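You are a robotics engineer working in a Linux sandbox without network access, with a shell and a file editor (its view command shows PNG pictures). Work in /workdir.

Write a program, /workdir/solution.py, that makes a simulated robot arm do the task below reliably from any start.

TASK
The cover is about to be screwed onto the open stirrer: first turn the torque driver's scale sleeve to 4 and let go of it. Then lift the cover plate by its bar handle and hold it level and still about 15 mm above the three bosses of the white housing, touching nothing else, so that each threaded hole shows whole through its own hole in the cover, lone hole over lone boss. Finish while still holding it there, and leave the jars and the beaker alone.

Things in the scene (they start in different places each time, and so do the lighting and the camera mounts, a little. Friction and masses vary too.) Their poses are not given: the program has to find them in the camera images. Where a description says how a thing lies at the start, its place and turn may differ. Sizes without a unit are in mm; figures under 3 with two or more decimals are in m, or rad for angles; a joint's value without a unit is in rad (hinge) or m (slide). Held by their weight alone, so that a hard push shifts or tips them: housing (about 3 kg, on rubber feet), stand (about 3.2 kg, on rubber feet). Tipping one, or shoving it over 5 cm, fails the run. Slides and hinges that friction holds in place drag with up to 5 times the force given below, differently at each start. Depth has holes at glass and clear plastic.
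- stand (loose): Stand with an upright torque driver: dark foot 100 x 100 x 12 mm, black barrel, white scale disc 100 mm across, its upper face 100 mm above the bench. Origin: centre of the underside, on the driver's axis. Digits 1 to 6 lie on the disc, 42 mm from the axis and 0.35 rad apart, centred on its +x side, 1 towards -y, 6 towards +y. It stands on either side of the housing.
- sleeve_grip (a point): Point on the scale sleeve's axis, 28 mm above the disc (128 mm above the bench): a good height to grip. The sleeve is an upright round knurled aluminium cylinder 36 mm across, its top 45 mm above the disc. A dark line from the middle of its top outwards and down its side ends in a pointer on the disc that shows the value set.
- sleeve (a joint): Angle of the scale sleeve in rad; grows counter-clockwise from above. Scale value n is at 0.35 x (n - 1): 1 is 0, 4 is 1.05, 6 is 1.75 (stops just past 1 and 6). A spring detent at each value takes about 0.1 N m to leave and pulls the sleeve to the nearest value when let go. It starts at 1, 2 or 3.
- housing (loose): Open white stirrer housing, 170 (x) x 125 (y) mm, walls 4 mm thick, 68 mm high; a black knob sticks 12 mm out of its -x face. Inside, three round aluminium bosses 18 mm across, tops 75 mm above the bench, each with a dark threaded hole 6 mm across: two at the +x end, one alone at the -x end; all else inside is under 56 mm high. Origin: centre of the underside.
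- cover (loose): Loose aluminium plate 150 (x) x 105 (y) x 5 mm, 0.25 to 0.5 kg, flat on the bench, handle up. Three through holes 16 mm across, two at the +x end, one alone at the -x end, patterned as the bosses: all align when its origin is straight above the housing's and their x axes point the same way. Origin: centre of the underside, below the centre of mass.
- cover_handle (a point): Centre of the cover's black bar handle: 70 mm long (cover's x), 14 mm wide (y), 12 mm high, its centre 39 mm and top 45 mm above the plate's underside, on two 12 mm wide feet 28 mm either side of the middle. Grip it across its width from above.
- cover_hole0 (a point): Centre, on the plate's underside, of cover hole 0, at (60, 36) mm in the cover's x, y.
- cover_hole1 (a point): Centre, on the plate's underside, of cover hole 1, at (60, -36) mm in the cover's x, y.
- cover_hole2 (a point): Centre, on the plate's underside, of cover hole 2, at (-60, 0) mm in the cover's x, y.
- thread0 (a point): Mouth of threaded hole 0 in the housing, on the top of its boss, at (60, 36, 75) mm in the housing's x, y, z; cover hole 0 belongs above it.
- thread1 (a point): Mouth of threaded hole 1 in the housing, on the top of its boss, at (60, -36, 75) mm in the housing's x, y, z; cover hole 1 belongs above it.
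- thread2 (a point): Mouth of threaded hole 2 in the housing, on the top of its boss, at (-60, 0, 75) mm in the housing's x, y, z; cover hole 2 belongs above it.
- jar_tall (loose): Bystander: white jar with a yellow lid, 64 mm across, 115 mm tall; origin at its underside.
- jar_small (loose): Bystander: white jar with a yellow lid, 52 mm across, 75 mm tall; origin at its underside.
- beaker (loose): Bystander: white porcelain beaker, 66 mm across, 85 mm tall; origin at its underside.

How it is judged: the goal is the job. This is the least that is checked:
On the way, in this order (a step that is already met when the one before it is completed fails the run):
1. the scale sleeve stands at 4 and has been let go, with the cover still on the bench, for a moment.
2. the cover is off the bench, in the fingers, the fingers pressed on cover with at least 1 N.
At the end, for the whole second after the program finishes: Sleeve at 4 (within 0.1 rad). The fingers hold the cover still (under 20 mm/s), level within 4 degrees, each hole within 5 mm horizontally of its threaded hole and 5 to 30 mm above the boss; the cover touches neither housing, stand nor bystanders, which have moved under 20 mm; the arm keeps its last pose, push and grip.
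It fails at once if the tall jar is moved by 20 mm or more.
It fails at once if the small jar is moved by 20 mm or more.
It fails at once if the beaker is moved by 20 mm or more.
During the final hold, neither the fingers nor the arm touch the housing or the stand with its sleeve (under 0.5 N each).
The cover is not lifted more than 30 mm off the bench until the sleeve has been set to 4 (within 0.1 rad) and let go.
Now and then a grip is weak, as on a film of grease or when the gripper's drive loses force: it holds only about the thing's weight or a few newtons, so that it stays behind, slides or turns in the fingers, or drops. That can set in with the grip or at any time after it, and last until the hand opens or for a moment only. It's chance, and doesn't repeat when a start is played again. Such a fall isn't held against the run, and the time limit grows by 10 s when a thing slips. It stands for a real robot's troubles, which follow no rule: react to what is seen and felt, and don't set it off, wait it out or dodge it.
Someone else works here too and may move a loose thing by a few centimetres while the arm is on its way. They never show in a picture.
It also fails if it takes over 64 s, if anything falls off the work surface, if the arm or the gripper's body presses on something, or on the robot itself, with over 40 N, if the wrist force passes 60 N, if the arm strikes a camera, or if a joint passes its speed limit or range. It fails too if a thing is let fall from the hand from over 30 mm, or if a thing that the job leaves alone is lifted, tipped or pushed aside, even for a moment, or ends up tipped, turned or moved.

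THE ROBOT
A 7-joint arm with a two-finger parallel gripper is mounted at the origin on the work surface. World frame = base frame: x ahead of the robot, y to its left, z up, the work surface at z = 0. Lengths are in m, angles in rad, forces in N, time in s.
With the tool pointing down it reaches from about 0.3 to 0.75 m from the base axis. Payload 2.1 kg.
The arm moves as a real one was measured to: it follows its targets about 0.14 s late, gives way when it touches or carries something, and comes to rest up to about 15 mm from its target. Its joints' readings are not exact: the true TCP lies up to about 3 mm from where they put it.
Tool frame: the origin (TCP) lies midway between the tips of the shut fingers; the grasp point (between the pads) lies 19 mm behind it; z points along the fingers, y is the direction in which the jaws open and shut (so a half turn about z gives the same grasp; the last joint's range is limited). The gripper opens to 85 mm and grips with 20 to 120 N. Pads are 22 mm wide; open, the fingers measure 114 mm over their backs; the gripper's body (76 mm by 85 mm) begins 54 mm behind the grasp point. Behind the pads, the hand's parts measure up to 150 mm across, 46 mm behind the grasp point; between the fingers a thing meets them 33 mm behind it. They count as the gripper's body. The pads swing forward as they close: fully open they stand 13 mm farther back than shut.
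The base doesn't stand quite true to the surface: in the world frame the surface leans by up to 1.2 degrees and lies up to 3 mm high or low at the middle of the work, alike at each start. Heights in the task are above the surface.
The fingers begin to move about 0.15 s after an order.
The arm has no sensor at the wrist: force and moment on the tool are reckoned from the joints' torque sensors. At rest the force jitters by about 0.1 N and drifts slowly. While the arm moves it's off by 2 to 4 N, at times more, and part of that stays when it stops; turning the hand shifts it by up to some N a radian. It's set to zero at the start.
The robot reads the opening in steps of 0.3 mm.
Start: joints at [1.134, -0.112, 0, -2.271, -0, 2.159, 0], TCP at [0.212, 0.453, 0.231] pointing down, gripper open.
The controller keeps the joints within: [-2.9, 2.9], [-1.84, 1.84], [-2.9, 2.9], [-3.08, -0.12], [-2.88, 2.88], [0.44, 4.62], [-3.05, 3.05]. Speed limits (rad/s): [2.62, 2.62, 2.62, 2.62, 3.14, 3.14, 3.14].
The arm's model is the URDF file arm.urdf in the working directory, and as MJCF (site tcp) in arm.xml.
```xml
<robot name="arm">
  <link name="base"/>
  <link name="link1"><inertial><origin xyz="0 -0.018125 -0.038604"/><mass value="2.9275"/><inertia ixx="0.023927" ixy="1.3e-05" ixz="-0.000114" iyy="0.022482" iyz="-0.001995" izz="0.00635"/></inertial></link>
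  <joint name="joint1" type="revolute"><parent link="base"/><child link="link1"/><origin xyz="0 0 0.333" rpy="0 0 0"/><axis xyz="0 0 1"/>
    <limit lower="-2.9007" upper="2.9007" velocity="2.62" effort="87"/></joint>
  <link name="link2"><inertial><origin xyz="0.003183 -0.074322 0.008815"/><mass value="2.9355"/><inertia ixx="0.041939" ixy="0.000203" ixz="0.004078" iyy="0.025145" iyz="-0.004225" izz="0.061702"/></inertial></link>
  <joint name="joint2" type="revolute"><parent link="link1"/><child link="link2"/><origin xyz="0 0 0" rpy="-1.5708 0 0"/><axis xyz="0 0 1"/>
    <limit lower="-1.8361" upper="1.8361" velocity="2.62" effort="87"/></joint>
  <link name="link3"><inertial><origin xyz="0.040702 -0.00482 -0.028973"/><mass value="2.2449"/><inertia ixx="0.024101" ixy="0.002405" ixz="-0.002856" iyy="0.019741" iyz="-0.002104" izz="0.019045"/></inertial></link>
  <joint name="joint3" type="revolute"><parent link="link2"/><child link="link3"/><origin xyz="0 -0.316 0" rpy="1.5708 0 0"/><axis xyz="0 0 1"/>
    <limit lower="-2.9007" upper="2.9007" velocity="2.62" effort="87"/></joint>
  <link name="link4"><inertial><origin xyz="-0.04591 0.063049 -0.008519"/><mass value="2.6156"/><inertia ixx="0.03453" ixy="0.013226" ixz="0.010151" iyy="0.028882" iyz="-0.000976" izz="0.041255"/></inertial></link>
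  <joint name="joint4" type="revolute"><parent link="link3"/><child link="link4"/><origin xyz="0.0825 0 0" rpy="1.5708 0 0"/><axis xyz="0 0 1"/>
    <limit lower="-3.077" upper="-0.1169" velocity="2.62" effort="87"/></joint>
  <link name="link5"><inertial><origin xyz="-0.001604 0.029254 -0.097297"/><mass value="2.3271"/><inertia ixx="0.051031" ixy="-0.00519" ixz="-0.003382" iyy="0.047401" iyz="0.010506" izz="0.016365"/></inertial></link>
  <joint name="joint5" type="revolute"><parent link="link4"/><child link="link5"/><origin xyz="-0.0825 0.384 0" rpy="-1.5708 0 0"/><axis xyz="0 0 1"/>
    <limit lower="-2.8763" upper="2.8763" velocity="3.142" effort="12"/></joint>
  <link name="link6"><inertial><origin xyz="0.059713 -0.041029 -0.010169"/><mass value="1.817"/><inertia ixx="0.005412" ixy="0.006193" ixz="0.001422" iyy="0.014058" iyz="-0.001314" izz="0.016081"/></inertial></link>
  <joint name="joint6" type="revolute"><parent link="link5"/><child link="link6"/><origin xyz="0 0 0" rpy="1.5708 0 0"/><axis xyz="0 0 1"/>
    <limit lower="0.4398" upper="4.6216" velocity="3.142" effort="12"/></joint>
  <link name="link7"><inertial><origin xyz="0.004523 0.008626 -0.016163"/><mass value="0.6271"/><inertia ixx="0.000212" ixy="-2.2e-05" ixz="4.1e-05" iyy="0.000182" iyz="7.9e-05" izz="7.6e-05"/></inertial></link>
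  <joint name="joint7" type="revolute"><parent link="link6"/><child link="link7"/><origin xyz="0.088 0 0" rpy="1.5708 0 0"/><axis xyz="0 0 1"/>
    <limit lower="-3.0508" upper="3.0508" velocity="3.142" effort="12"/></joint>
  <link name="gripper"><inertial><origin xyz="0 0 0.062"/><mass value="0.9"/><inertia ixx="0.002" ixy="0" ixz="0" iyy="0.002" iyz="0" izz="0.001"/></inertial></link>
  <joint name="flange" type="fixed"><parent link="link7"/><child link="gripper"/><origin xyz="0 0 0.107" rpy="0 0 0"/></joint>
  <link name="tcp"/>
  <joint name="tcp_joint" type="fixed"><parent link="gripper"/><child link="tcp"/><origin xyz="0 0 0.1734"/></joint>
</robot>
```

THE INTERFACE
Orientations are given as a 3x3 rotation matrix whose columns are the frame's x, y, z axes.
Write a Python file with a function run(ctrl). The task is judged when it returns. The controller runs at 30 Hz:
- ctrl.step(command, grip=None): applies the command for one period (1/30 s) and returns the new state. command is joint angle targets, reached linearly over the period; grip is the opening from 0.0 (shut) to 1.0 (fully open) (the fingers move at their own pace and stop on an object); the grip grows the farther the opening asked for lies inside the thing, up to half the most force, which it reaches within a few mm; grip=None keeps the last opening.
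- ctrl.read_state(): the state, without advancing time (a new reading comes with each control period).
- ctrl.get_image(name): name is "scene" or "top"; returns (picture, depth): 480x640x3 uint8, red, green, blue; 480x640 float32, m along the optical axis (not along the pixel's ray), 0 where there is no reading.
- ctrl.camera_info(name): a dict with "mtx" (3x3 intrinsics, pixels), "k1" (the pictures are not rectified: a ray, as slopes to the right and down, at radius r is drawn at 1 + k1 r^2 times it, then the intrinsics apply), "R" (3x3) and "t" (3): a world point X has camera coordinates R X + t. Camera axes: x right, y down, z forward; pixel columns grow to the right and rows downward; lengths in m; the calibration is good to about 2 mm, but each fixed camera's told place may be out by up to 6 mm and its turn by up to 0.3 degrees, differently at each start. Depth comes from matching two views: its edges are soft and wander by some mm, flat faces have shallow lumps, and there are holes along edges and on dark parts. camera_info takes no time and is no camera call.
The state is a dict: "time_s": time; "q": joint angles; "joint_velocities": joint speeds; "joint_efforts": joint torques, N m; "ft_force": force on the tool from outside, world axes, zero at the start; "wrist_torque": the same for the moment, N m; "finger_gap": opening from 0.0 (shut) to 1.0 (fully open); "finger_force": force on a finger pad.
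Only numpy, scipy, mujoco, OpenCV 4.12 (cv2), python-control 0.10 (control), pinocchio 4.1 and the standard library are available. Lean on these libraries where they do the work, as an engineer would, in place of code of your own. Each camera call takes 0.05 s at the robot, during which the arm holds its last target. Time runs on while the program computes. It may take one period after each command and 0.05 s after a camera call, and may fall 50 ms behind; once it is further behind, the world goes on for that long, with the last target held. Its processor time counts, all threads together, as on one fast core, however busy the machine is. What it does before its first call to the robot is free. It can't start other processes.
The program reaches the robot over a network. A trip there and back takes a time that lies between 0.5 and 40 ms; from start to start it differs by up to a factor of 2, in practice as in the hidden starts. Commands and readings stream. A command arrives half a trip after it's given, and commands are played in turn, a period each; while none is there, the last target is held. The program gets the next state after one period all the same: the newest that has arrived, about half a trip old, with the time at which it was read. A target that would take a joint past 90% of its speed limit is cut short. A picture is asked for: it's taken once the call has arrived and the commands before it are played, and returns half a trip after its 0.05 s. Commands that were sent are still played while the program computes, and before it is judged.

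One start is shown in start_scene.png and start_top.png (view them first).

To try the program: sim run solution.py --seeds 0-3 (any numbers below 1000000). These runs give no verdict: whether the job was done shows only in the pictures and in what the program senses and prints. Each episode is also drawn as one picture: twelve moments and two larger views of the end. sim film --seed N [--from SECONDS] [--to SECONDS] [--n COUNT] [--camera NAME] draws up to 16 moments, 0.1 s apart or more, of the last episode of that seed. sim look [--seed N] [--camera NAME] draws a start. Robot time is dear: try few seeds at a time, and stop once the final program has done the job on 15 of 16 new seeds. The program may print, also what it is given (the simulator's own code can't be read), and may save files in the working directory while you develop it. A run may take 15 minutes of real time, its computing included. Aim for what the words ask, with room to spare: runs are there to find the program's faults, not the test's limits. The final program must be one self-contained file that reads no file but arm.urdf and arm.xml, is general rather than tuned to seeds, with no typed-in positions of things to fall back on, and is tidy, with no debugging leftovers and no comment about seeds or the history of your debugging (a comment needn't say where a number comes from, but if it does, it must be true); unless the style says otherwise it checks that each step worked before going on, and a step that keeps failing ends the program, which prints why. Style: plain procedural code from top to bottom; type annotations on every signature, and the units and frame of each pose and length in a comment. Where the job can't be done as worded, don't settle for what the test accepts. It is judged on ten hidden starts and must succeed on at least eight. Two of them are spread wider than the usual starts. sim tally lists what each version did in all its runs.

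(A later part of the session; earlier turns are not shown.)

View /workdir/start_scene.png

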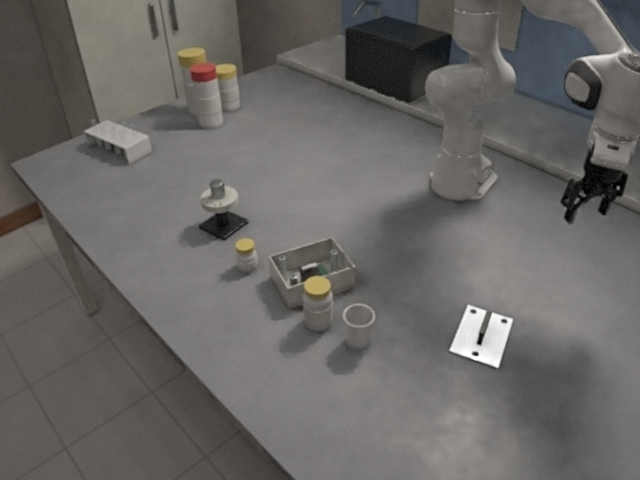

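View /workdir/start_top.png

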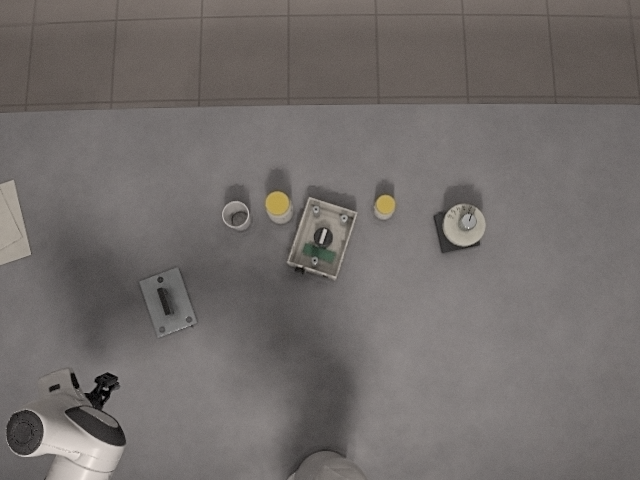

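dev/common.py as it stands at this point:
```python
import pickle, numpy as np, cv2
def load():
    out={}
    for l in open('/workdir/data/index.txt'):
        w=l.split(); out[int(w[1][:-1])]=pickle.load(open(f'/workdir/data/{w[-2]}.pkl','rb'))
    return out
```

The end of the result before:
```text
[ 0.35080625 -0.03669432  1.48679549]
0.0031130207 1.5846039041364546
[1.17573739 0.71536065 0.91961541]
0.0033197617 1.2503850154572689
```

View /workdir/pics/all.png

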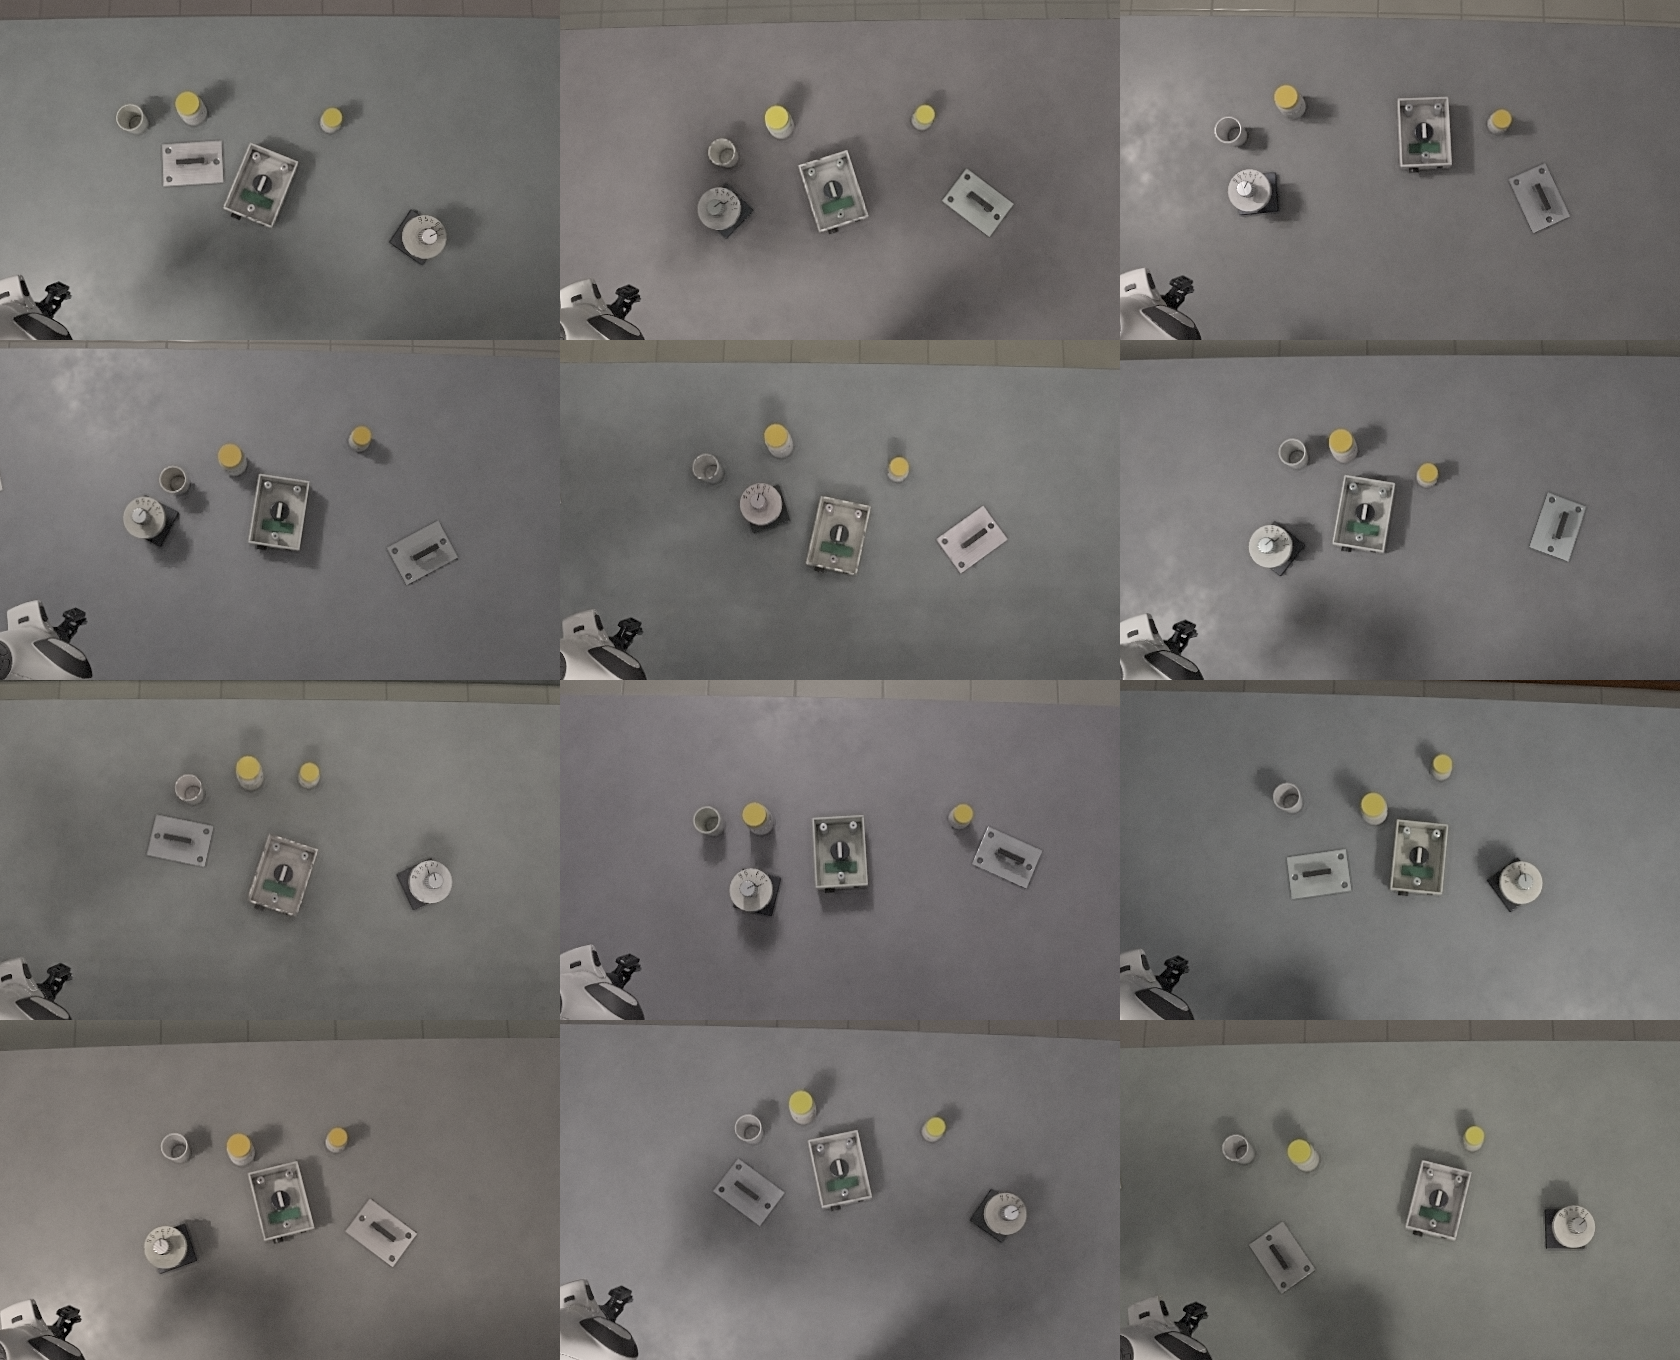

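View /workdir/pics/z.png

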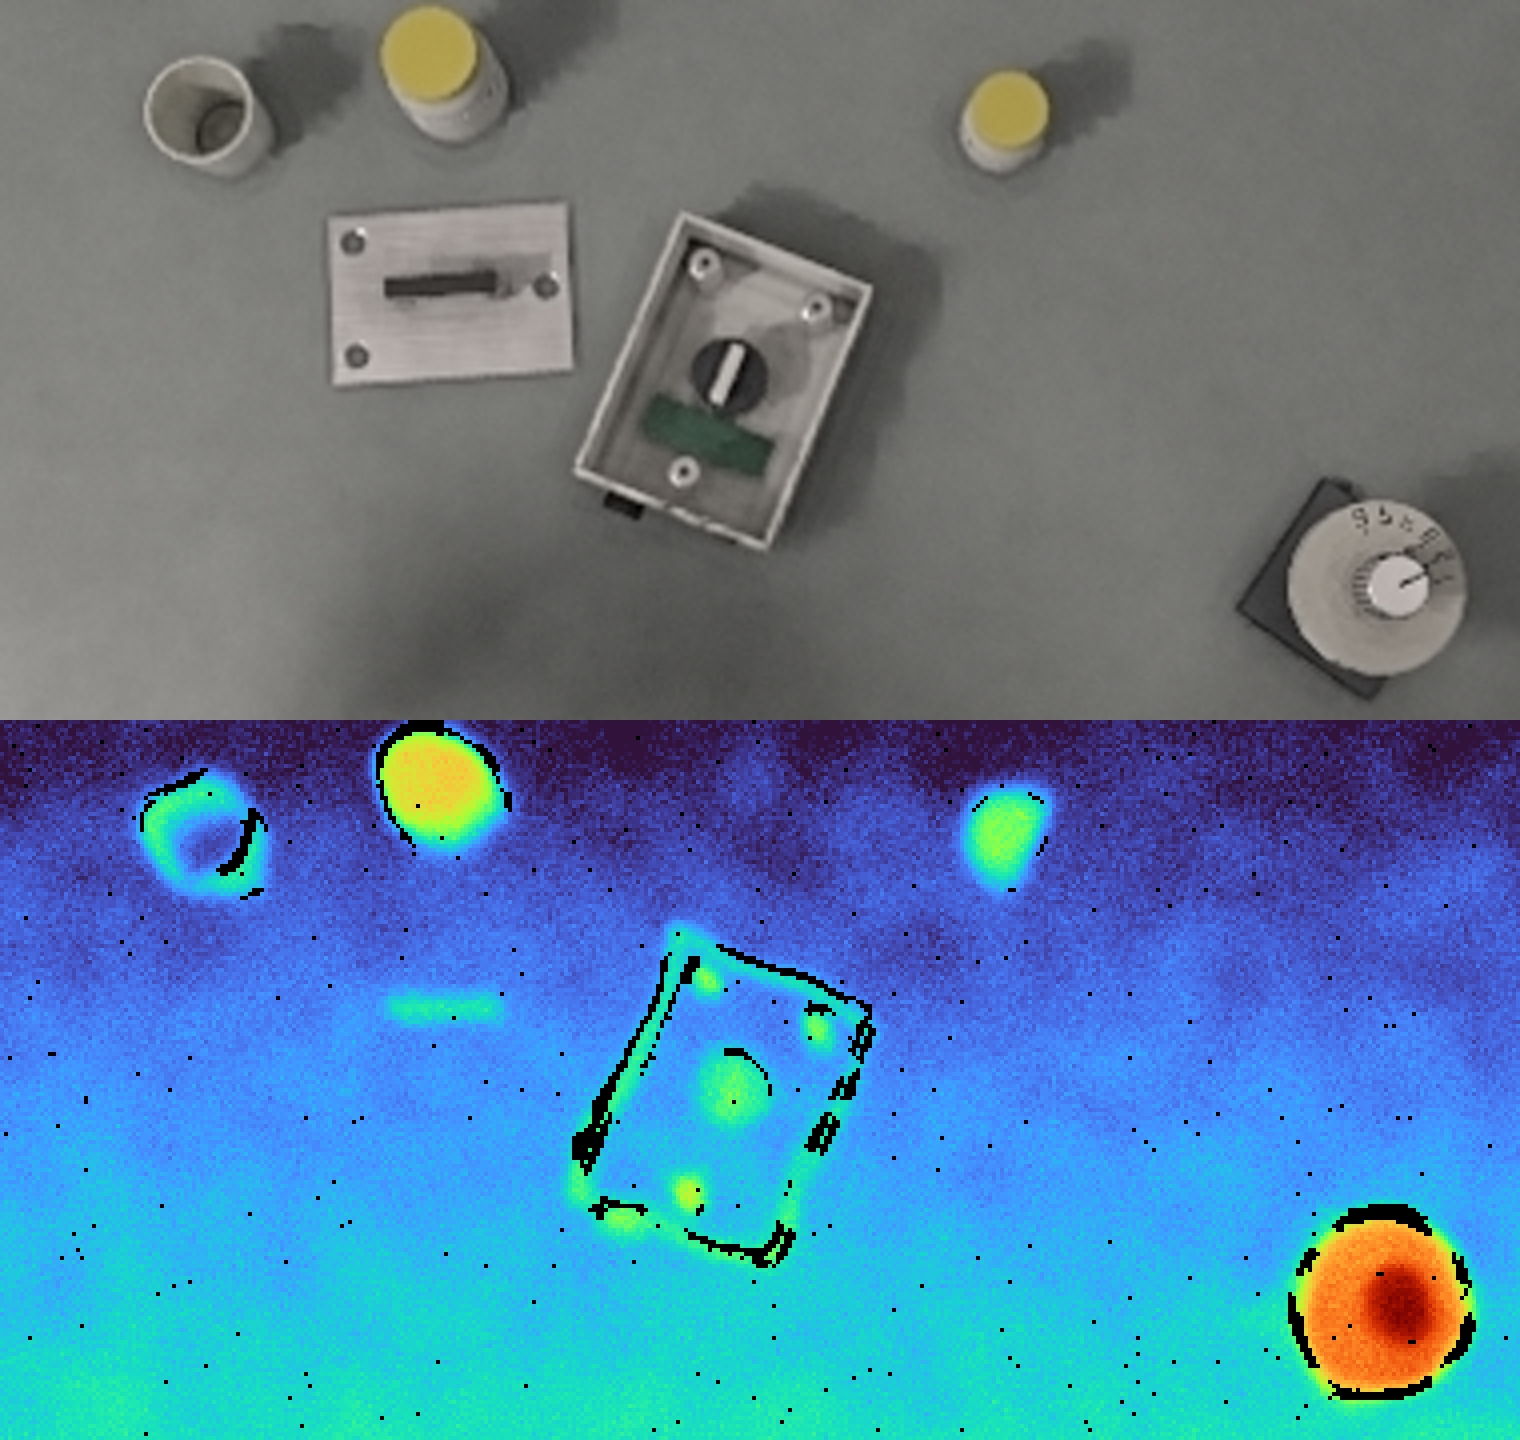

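```bash
cd /workdir; cat >> dev/common.py <<'E'
def rays(info):
    u,v=np.meshgrid(np.arange(640.),np.arange(480.))
    K=info['mtx']; xd=np.stack([(u-K[0,2])/K[0,0],(v-K[1,2])/K[1,1]],-1); x=xd.copy()
    for _ in range(10): x=xd/(1+info['k1']*(x**2).sum(-1,keepdims=True))
    return np.concatenate([x,np.ones((480,640,1))],-1)
def cloud(info,z):
    return (rays(info)*z[...,None]-info['t'])@info['R']
def proj(info,X):
    c=X@info['R'].T+info['t']; x=c[...,:2]/c[...,2:]
    x=x*(1+info['k1']*(x**2).sum(-1,keepdims=True)); K=info['mtx']
    return x*K[0,0]+K[:2,2]
E
cat > dev/v2.py <<'E'
from common import *
D=load()
ims=[cv2.cvtColor(D[s]['scene'][0][0],cv2.COLOR_RGB2BGR)[130:430,100:600] for s in sorted(D)]
cv2.imwrite('/workdir/pics/all.png',np.vstack([np.hstack(ims[i:i+3]) for i in range(0,12,3)]))
out=[]
for s in sorted(D):
  d=D[s]
  for n in ('top','scene'):
    zs=np.array([x[1] for x in d[n]]); z=np.where((zs>0).all(0),zs.mean(0),0)
    P=cloud(d[n+'_info'],z)
    m=(z>0)&(abs(P[...,2])<0.03)&(P[...,0]>0.2)&(P[...,0]<0.75)&(abs(P[...,1])<0.5)
    for th in (0.02,0.01,0.006,0.006):
        A=np.c_[P[m][:,0]-0.5,P[m][:,1],np.ones(m.sum())]; c=np.linalg.lstsq(A,P[m][:,2],rcond=None)[0]
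        r=P[...,2]-((P[...,0]-.5)*c[0]+P[...,1]*c[1]+c[2]); m&=abs(r)<th
    print(s,n,np.degrees(c[:2]).round(2),(c[2]*1e3).round(1),(r[m].std()*1e3).round(1),(-d[n+'_info']['R'].T@d[n+'_info']['t']).round(3))
    if s<2:
        im=cv2.applyColorMap((np.clip(r/0.03+.5,0,1)*255).astype(np.uint8),cv2.COLORMAP_TURBO); im[z==0]=0; out.append(im)
cv2.imwrite('/workdir/pics/z.png',np.vstack([np.hstack(out[:2]),np.hstack(out[2:])]))
E
cd dev; python3 v2.py
```

View /workdir/pics/all.png

View /workdir/pics/z.png

```text
0 top [0.53 0.78] 11.0 2.6 [ 0.351 -0.037  1.487]
0 scene [0.3  0.85] 4.7 2.3 [1.176 0.715 0.92 ]
1 top [0.37 0.94] -10.3 2.6 [ 0.333 -0.026  1.508]
1 scene [0.61 0.76] -10.7 2.2 [1.179 0.694 0.881]
2 top [0.81 0.63] -2.0 2.7 [ 0.344 -0.009  1.513]
2 scene [0.59 0.88] -4.3 2.3 [1.195 0.722 0.906]
3 top [0.49 0.45] 2.7 2.6 [ 0.358 -0.026  1.514]
3 scene [0.59 0.55] -0.3 2.3 [1.194 0.706 0.907]
4 top [0.44 0.58] -2.7 2.6 [ 0.334 -0.039  1.511]
4 scene [0.25 0.65] 3.8 2.3 [1.192 0.731 0.907]
5 top [0.47 0.66] 1.0 2.6 [ 0.343 -0.014  1.499]
5 scene [0.32 0.55] 0.7 2.2 [1.182 0.703 0.905]
6 top [0.58 0.42] 5.8 2.6 [ 0.37  -0.04   1.501]
6 scene [0.53 0.63] 2.8 2.3 [1.177 0.71  0.912]
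7 top [0.77 0.59] 1.3 2.6 [ 0.33  -0.036  1.492]
7 scene [0.32 0.63] 2.2 2.1 [1.17  0.699 0.88 ]
8 top [0.56 0.65] 6.5 2.6 [ 0.365 -0.018  1.504]
8 scene [0.67 0.39] 5.0 2.3 [1.209 0.715 0.881]
9 top [0.58 0.64] -2.2 2.6 [ 0.343 -0.027  1.513]
9 scene [0.52 0.83] -0.5 2.3 [1.184 0.723 0.892]
10 top [0.5  0.93] -0.9 2.7 [ 0.37  -0.036  1.518]
10 scene [0.76 0.68] 0.2 2.2 [1.179 0.72  0.904]
11 top [0.33 0.61] -1.1 2.7 [ 0.34  -0.035  1.518]
11 scene [0.33 0.6 ] 4.6 2.2 [1.171 0.732 0.905]
```

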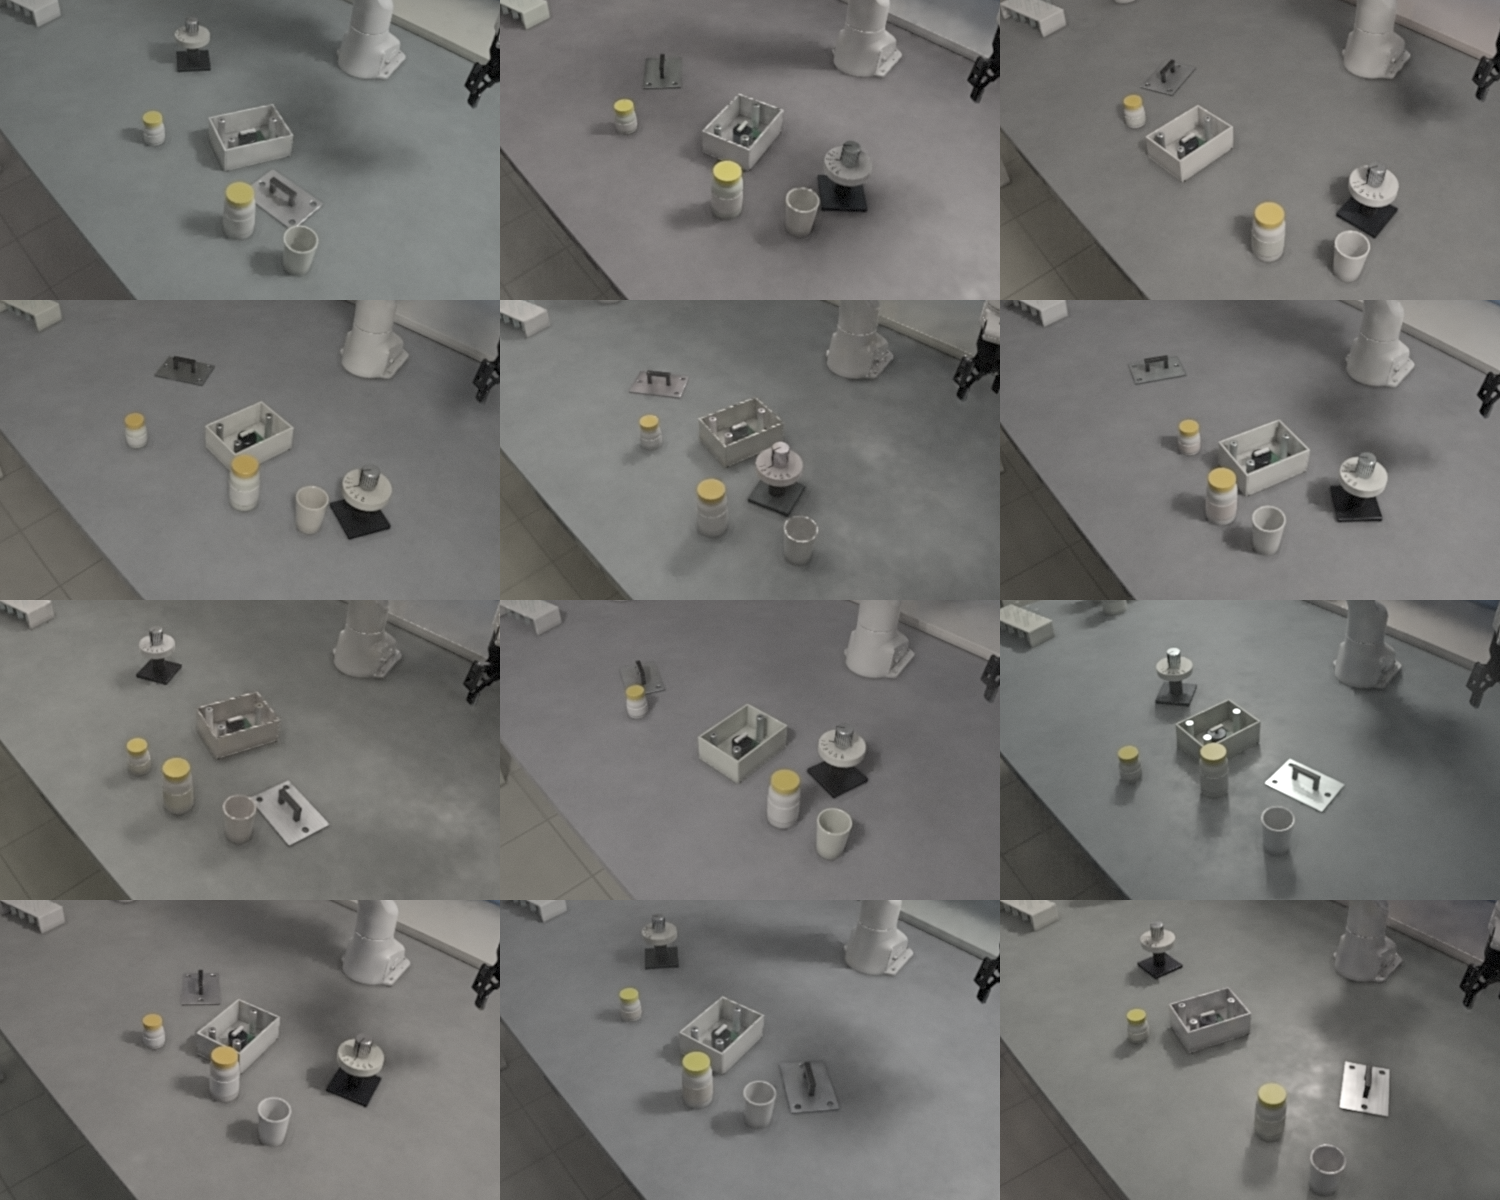

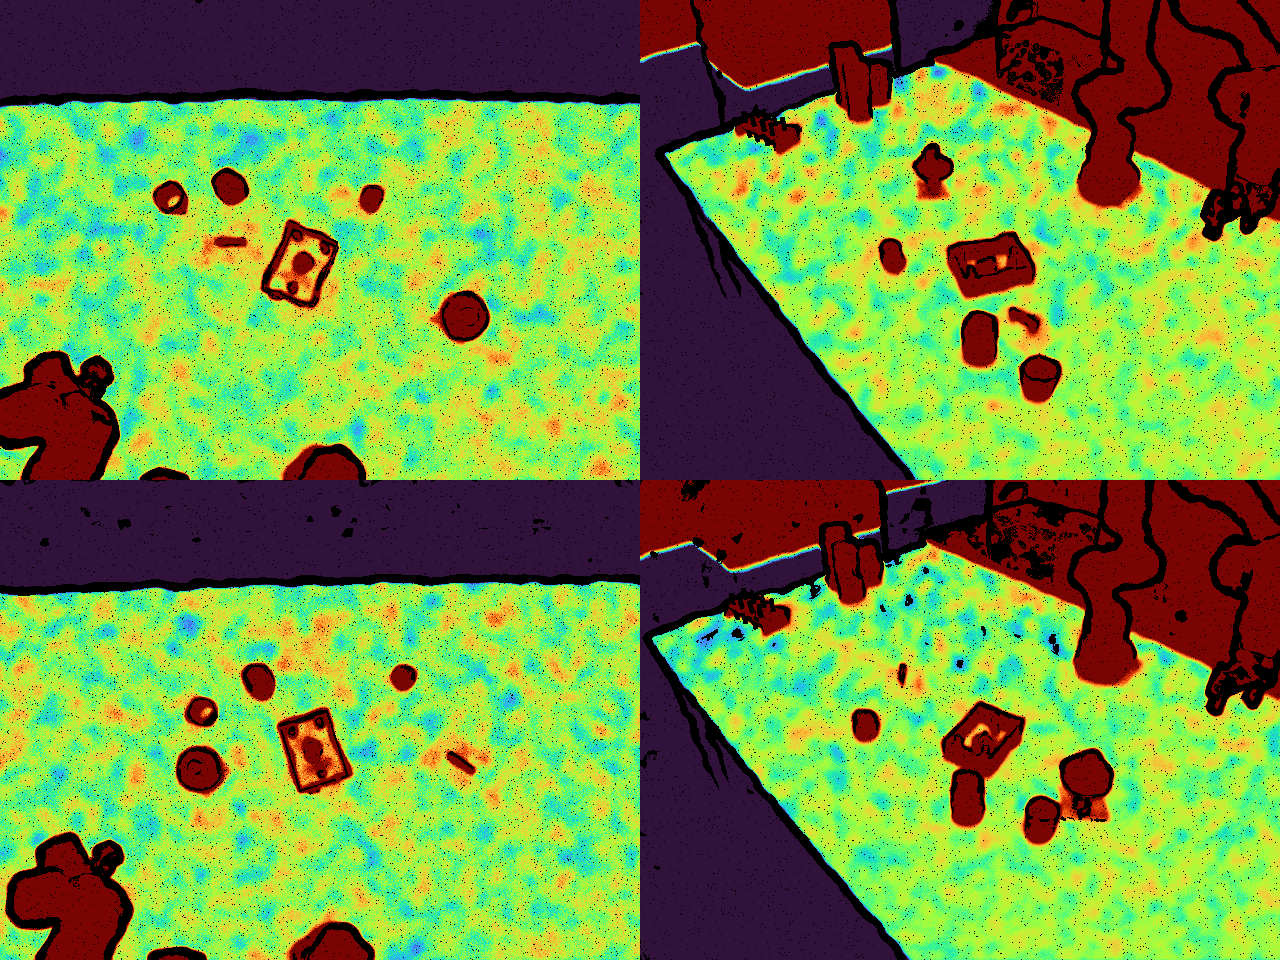

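```bash
cd /workdir; cat > dev/v3.py <<'E'
from common import *
D=load()
rows=[];rows2=[]
for s in sorted(D):
    d=D[s]; zs=np.array([x[1] for x in d['top']]); z=np.where((zs>0).all(0),zs.mean(0),0)
    P=cloud(d['top_info'],z); m=(z>0)&(P[...,0]>0.25)&(abs(P[...,1])<0.5)&(P[...,0]<0.8)&(P[...,2]<0.2)
    h=np.where(m,P[...,2],0); h[350:,:140]=0
    hb=cv2.blur(np.minimum(h,.15),(25,25)); v,u=np.unravel_index(hb.argmax(),hb.shape)
    c=P[v-3:v+4,u-3:u+4][m[v-3:v+4,u-3:u+4]].mean(0); c[2]=0.1
    print(s,c.round(3))
    for n,R in (('top',rows),('scene',rows2)):
        u,v=proj(d[n+'_info'],c).astype(int)
        im=np.mean([x[0] for x in d[n]],0).astype(np.uint8)
        R.append(cv2.resize(im[v-34:v+34,u-34:u+34,::-1],None,fx=6,fy=6,interpolation=cv2.INTER_CUBIC))
cv2.imwrite('/workdir/pics/all.png',np.vstack([np.hstack(rows[i:i+4]) for i in range(0,12,4)]))
cv2.imwrite('/workdir/pics/z.png',np.vstack([np.hstack(rows2[i:i+4]) for i in range(0,12,4)]))
E
cd dev; python3 v3.py
```

View /workdir/pics/all.png

View /workdir/pics/z.png

```text
0 [ 0.368 -0.329  0.1  ]
1 [0.433 0.294 0.1  ]
2 [0.482 0.353 0.1  ]
3 [0.491 0.332 0.1  ]
4 [0.549 0.202 0.1  ]
5 [0.434 0.303 0.1  ]
6 [ 0.459 -0.352  0.1  ]
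7 [0.433 0.222 0.1  ]
8 [ 0.464 -0.293  0.1  ]
9 [0.414 0.266 0.1  ]
10 [ 0.468 -0.394  0.1  ]
11 [ 0.439 -0.381  0.1  ]
```

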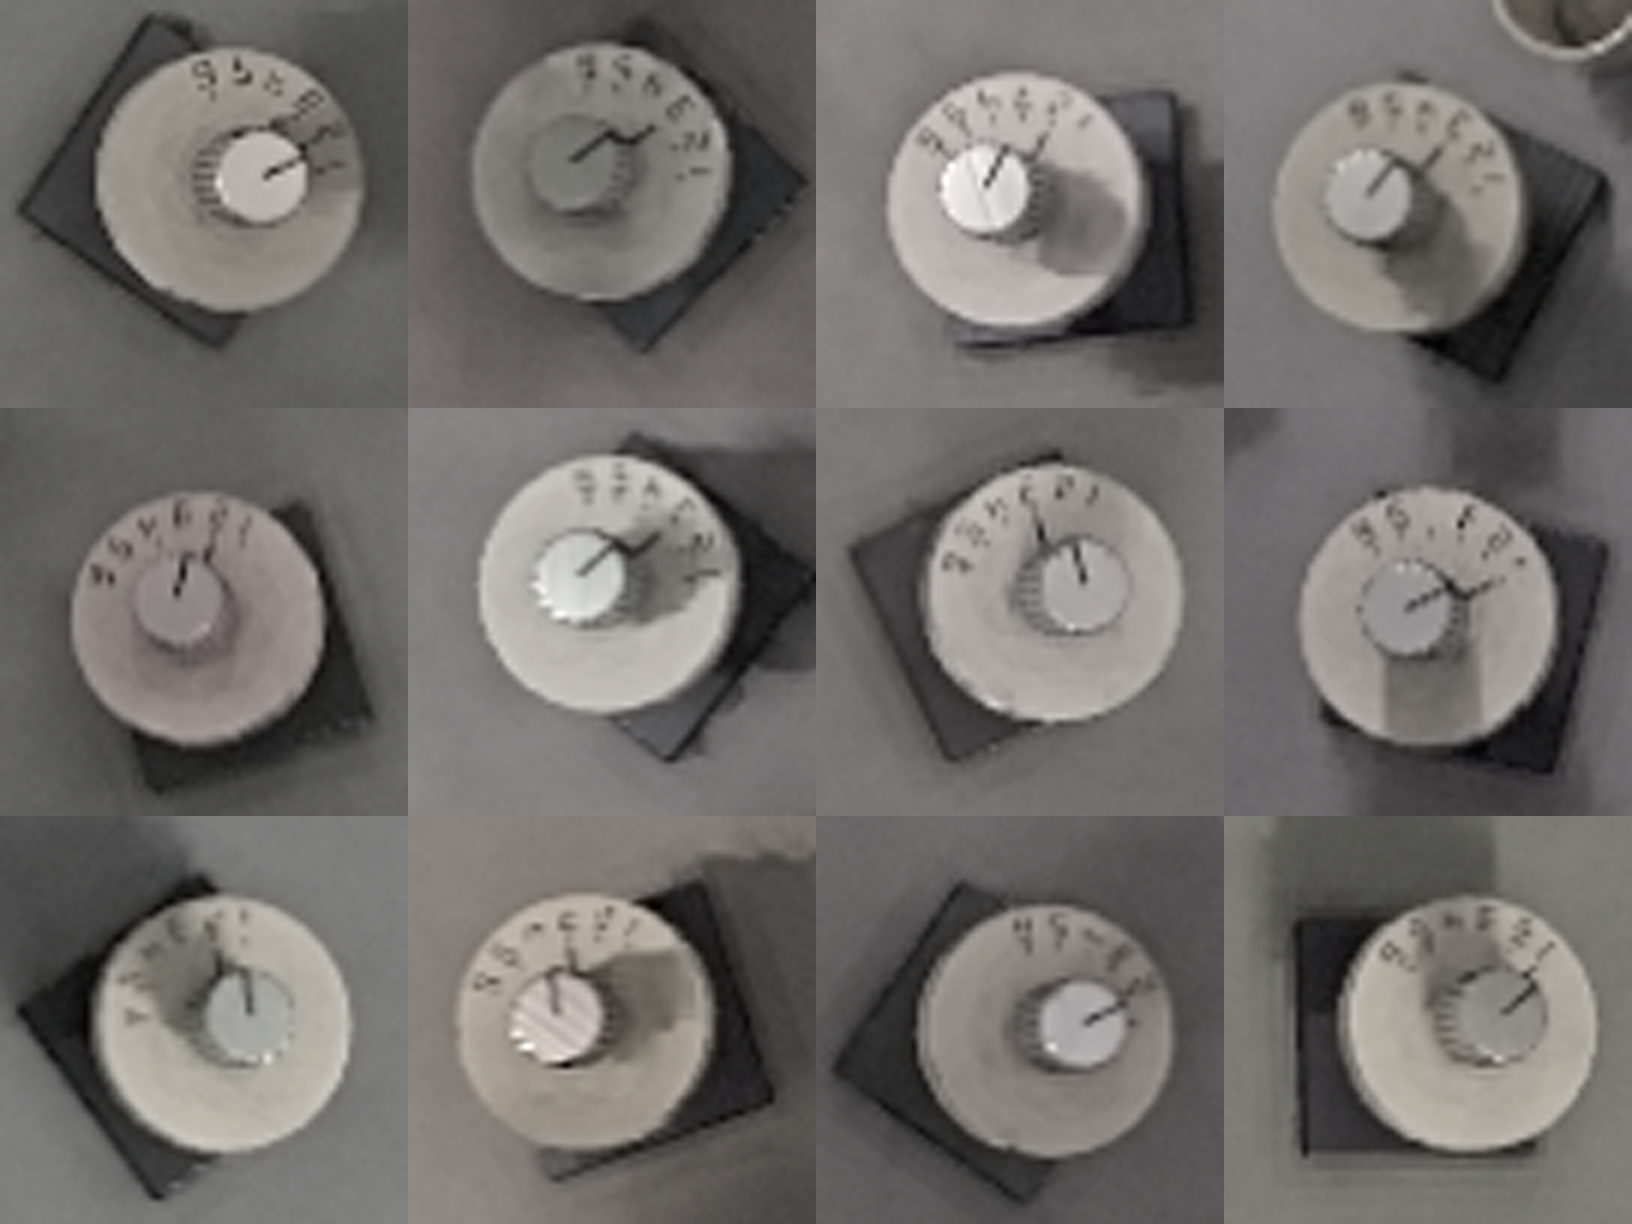

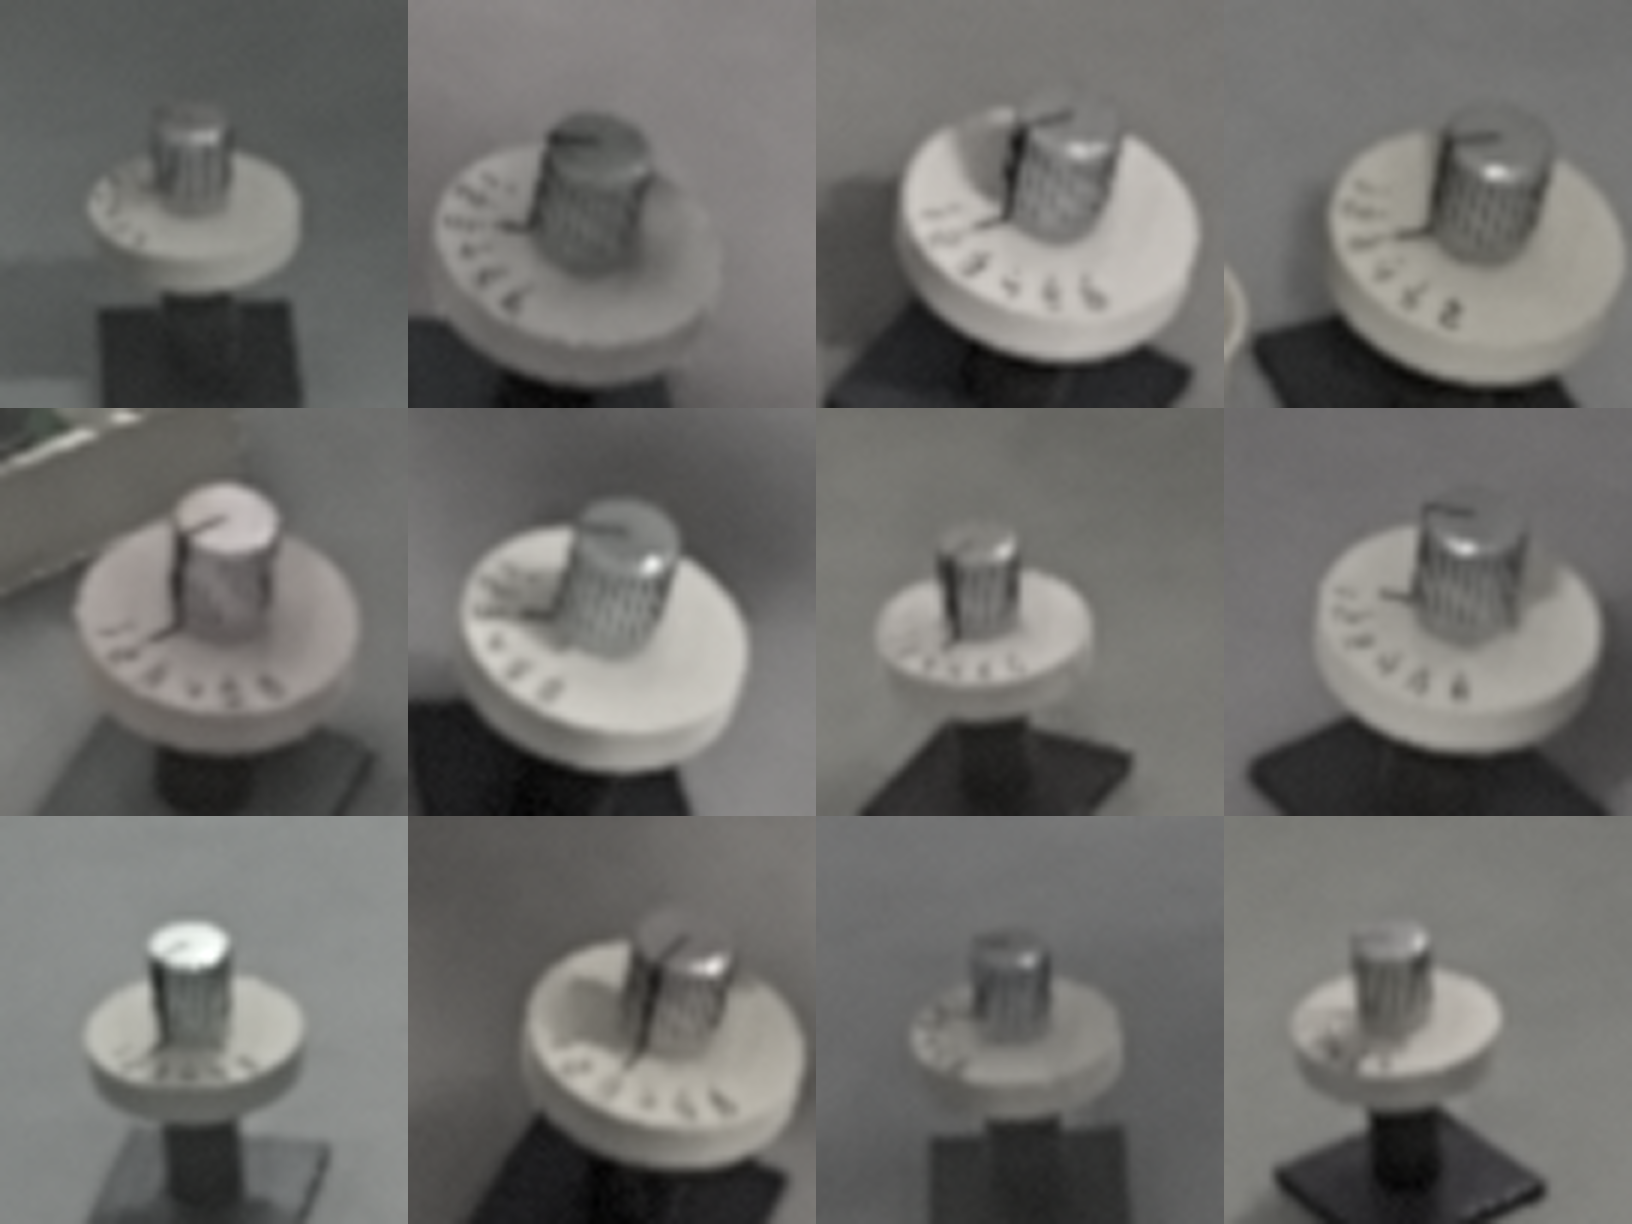

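```bash
cd /workdir; cat > dev/v4.py <<'E'
from common import *
D=load()
H=[(262,185),(833,190),(1424,133),(280,512),(839,535),(1364,514),(284,875),(840,852),(1419,857),(282,1202),(840,1168),(1438,1200)]
C=[(192,163),(978,202),(1538,198),(422,552),(972,539),(1558,526),(180,840),(1007,857),(1318,874),(381,1232),(748,1192),(1282,1257)]
for L,f in ((H,'all'),(C,'z')):
  R=[]
  for s in range(12):
    u,v=L[s]; u=u%560+40; v=v%340+80
    im=np.mean([x[0] for x in D[s]['top']],0).astype(np.uint8)
    R.append(cv2.resize(im[v-50:v+50,u-50:u+50,::-1],None,fx=4,fy=4,interpolation=cv2.INTER_CUBIC))
  cv2.imwrite(f'/workdir/pics/{f}.png',np.vstack([np.hstack(R[i:i+4]) for i in range(0,12,4)]))
E
cd dev; python3 v4.py
```

View /workdir/pics/all.png

View /workdir/pics/z.png

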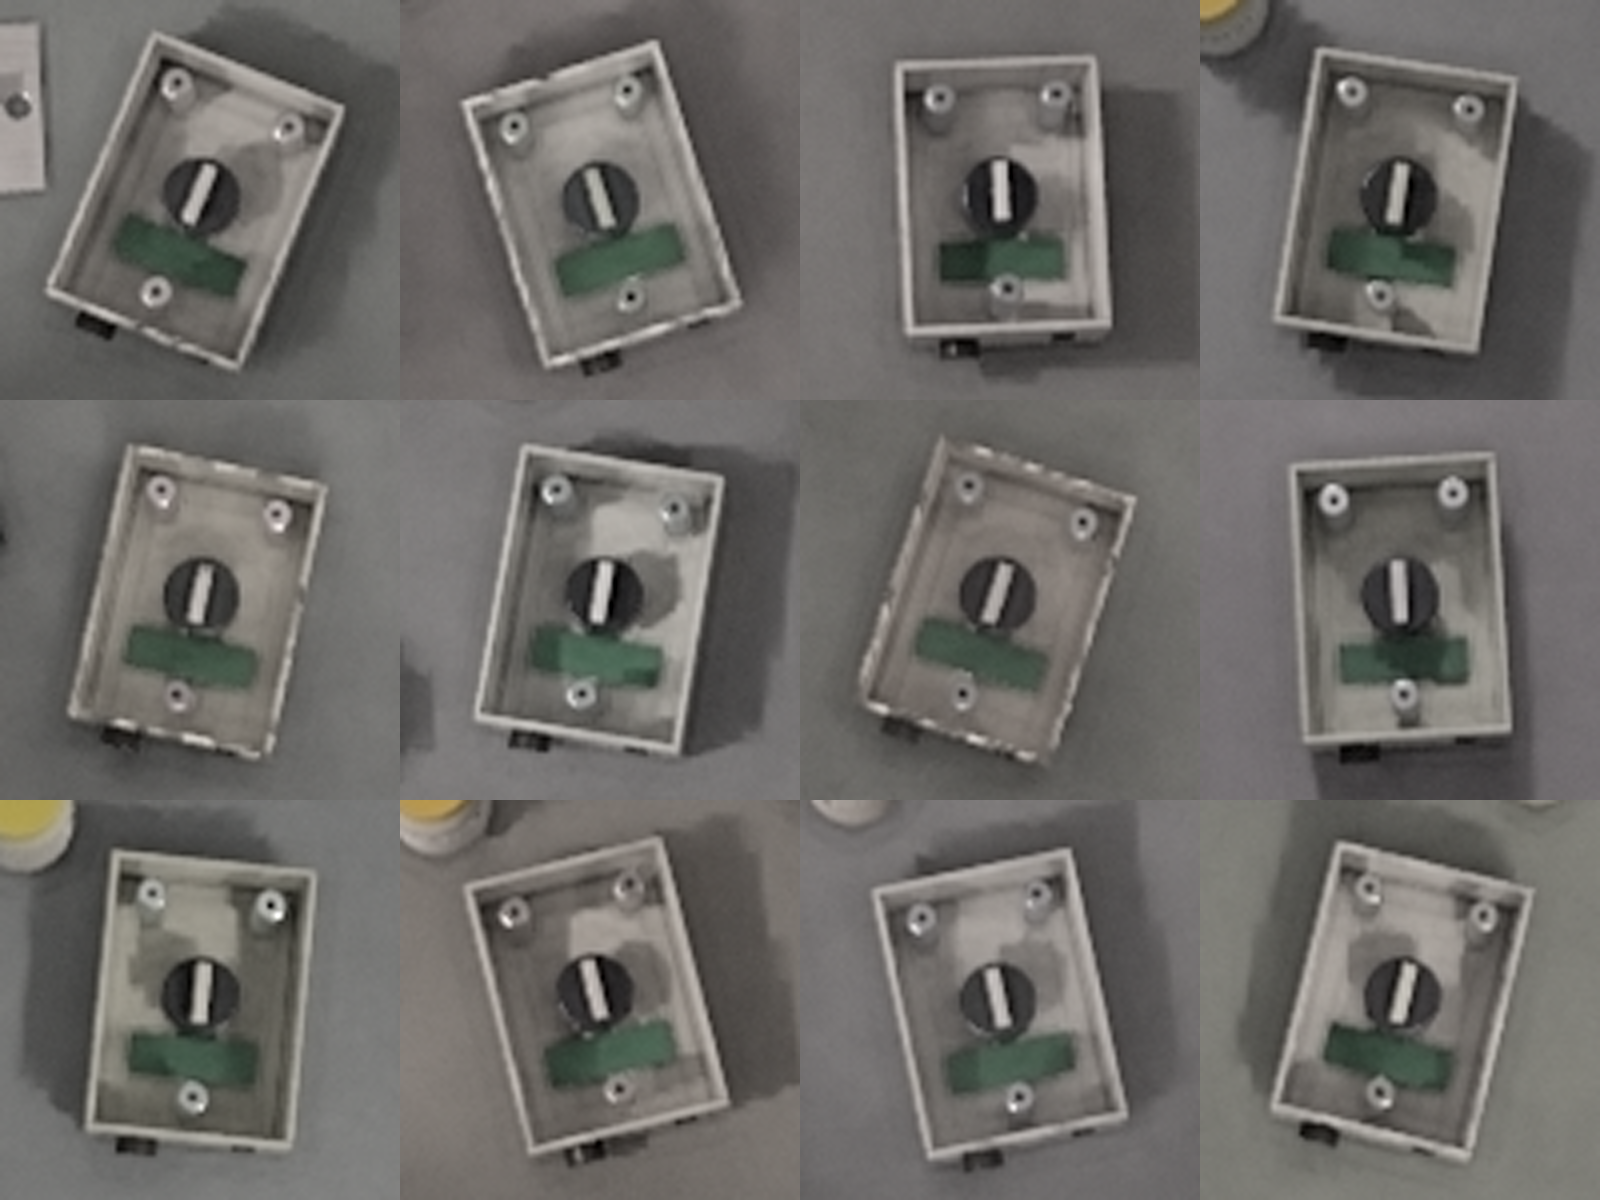

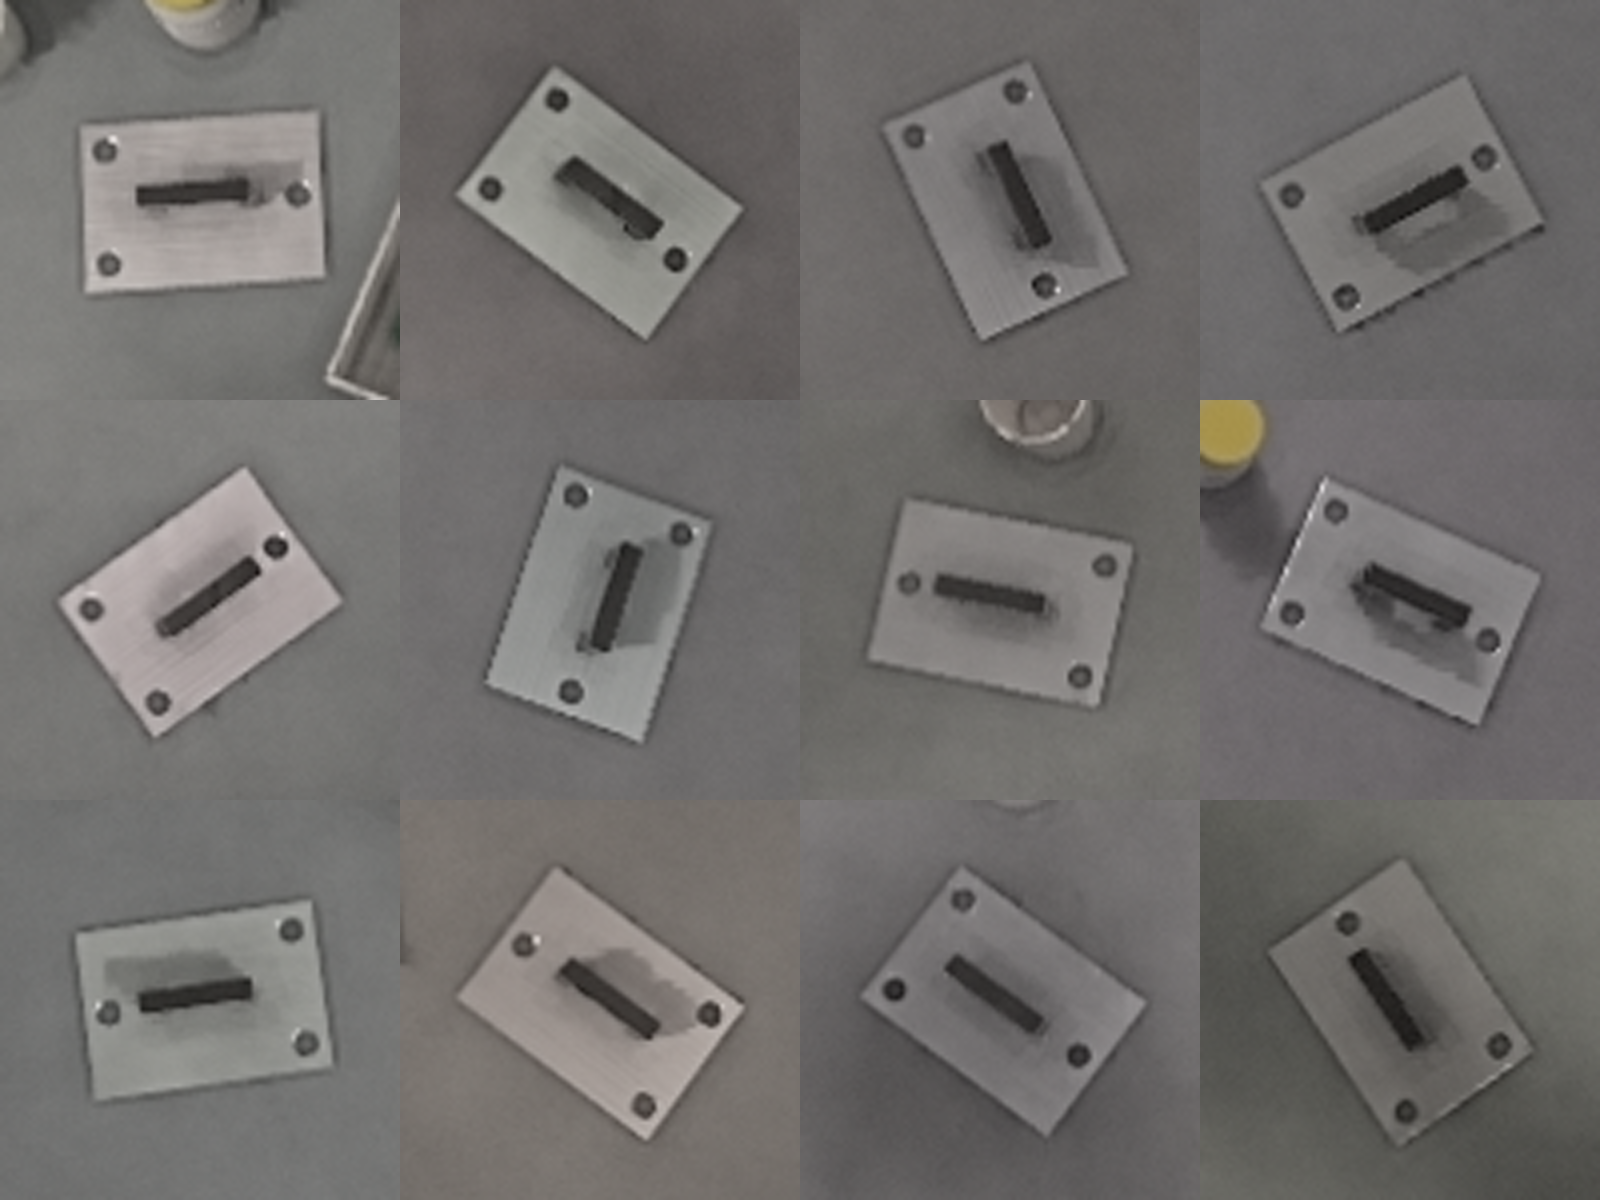

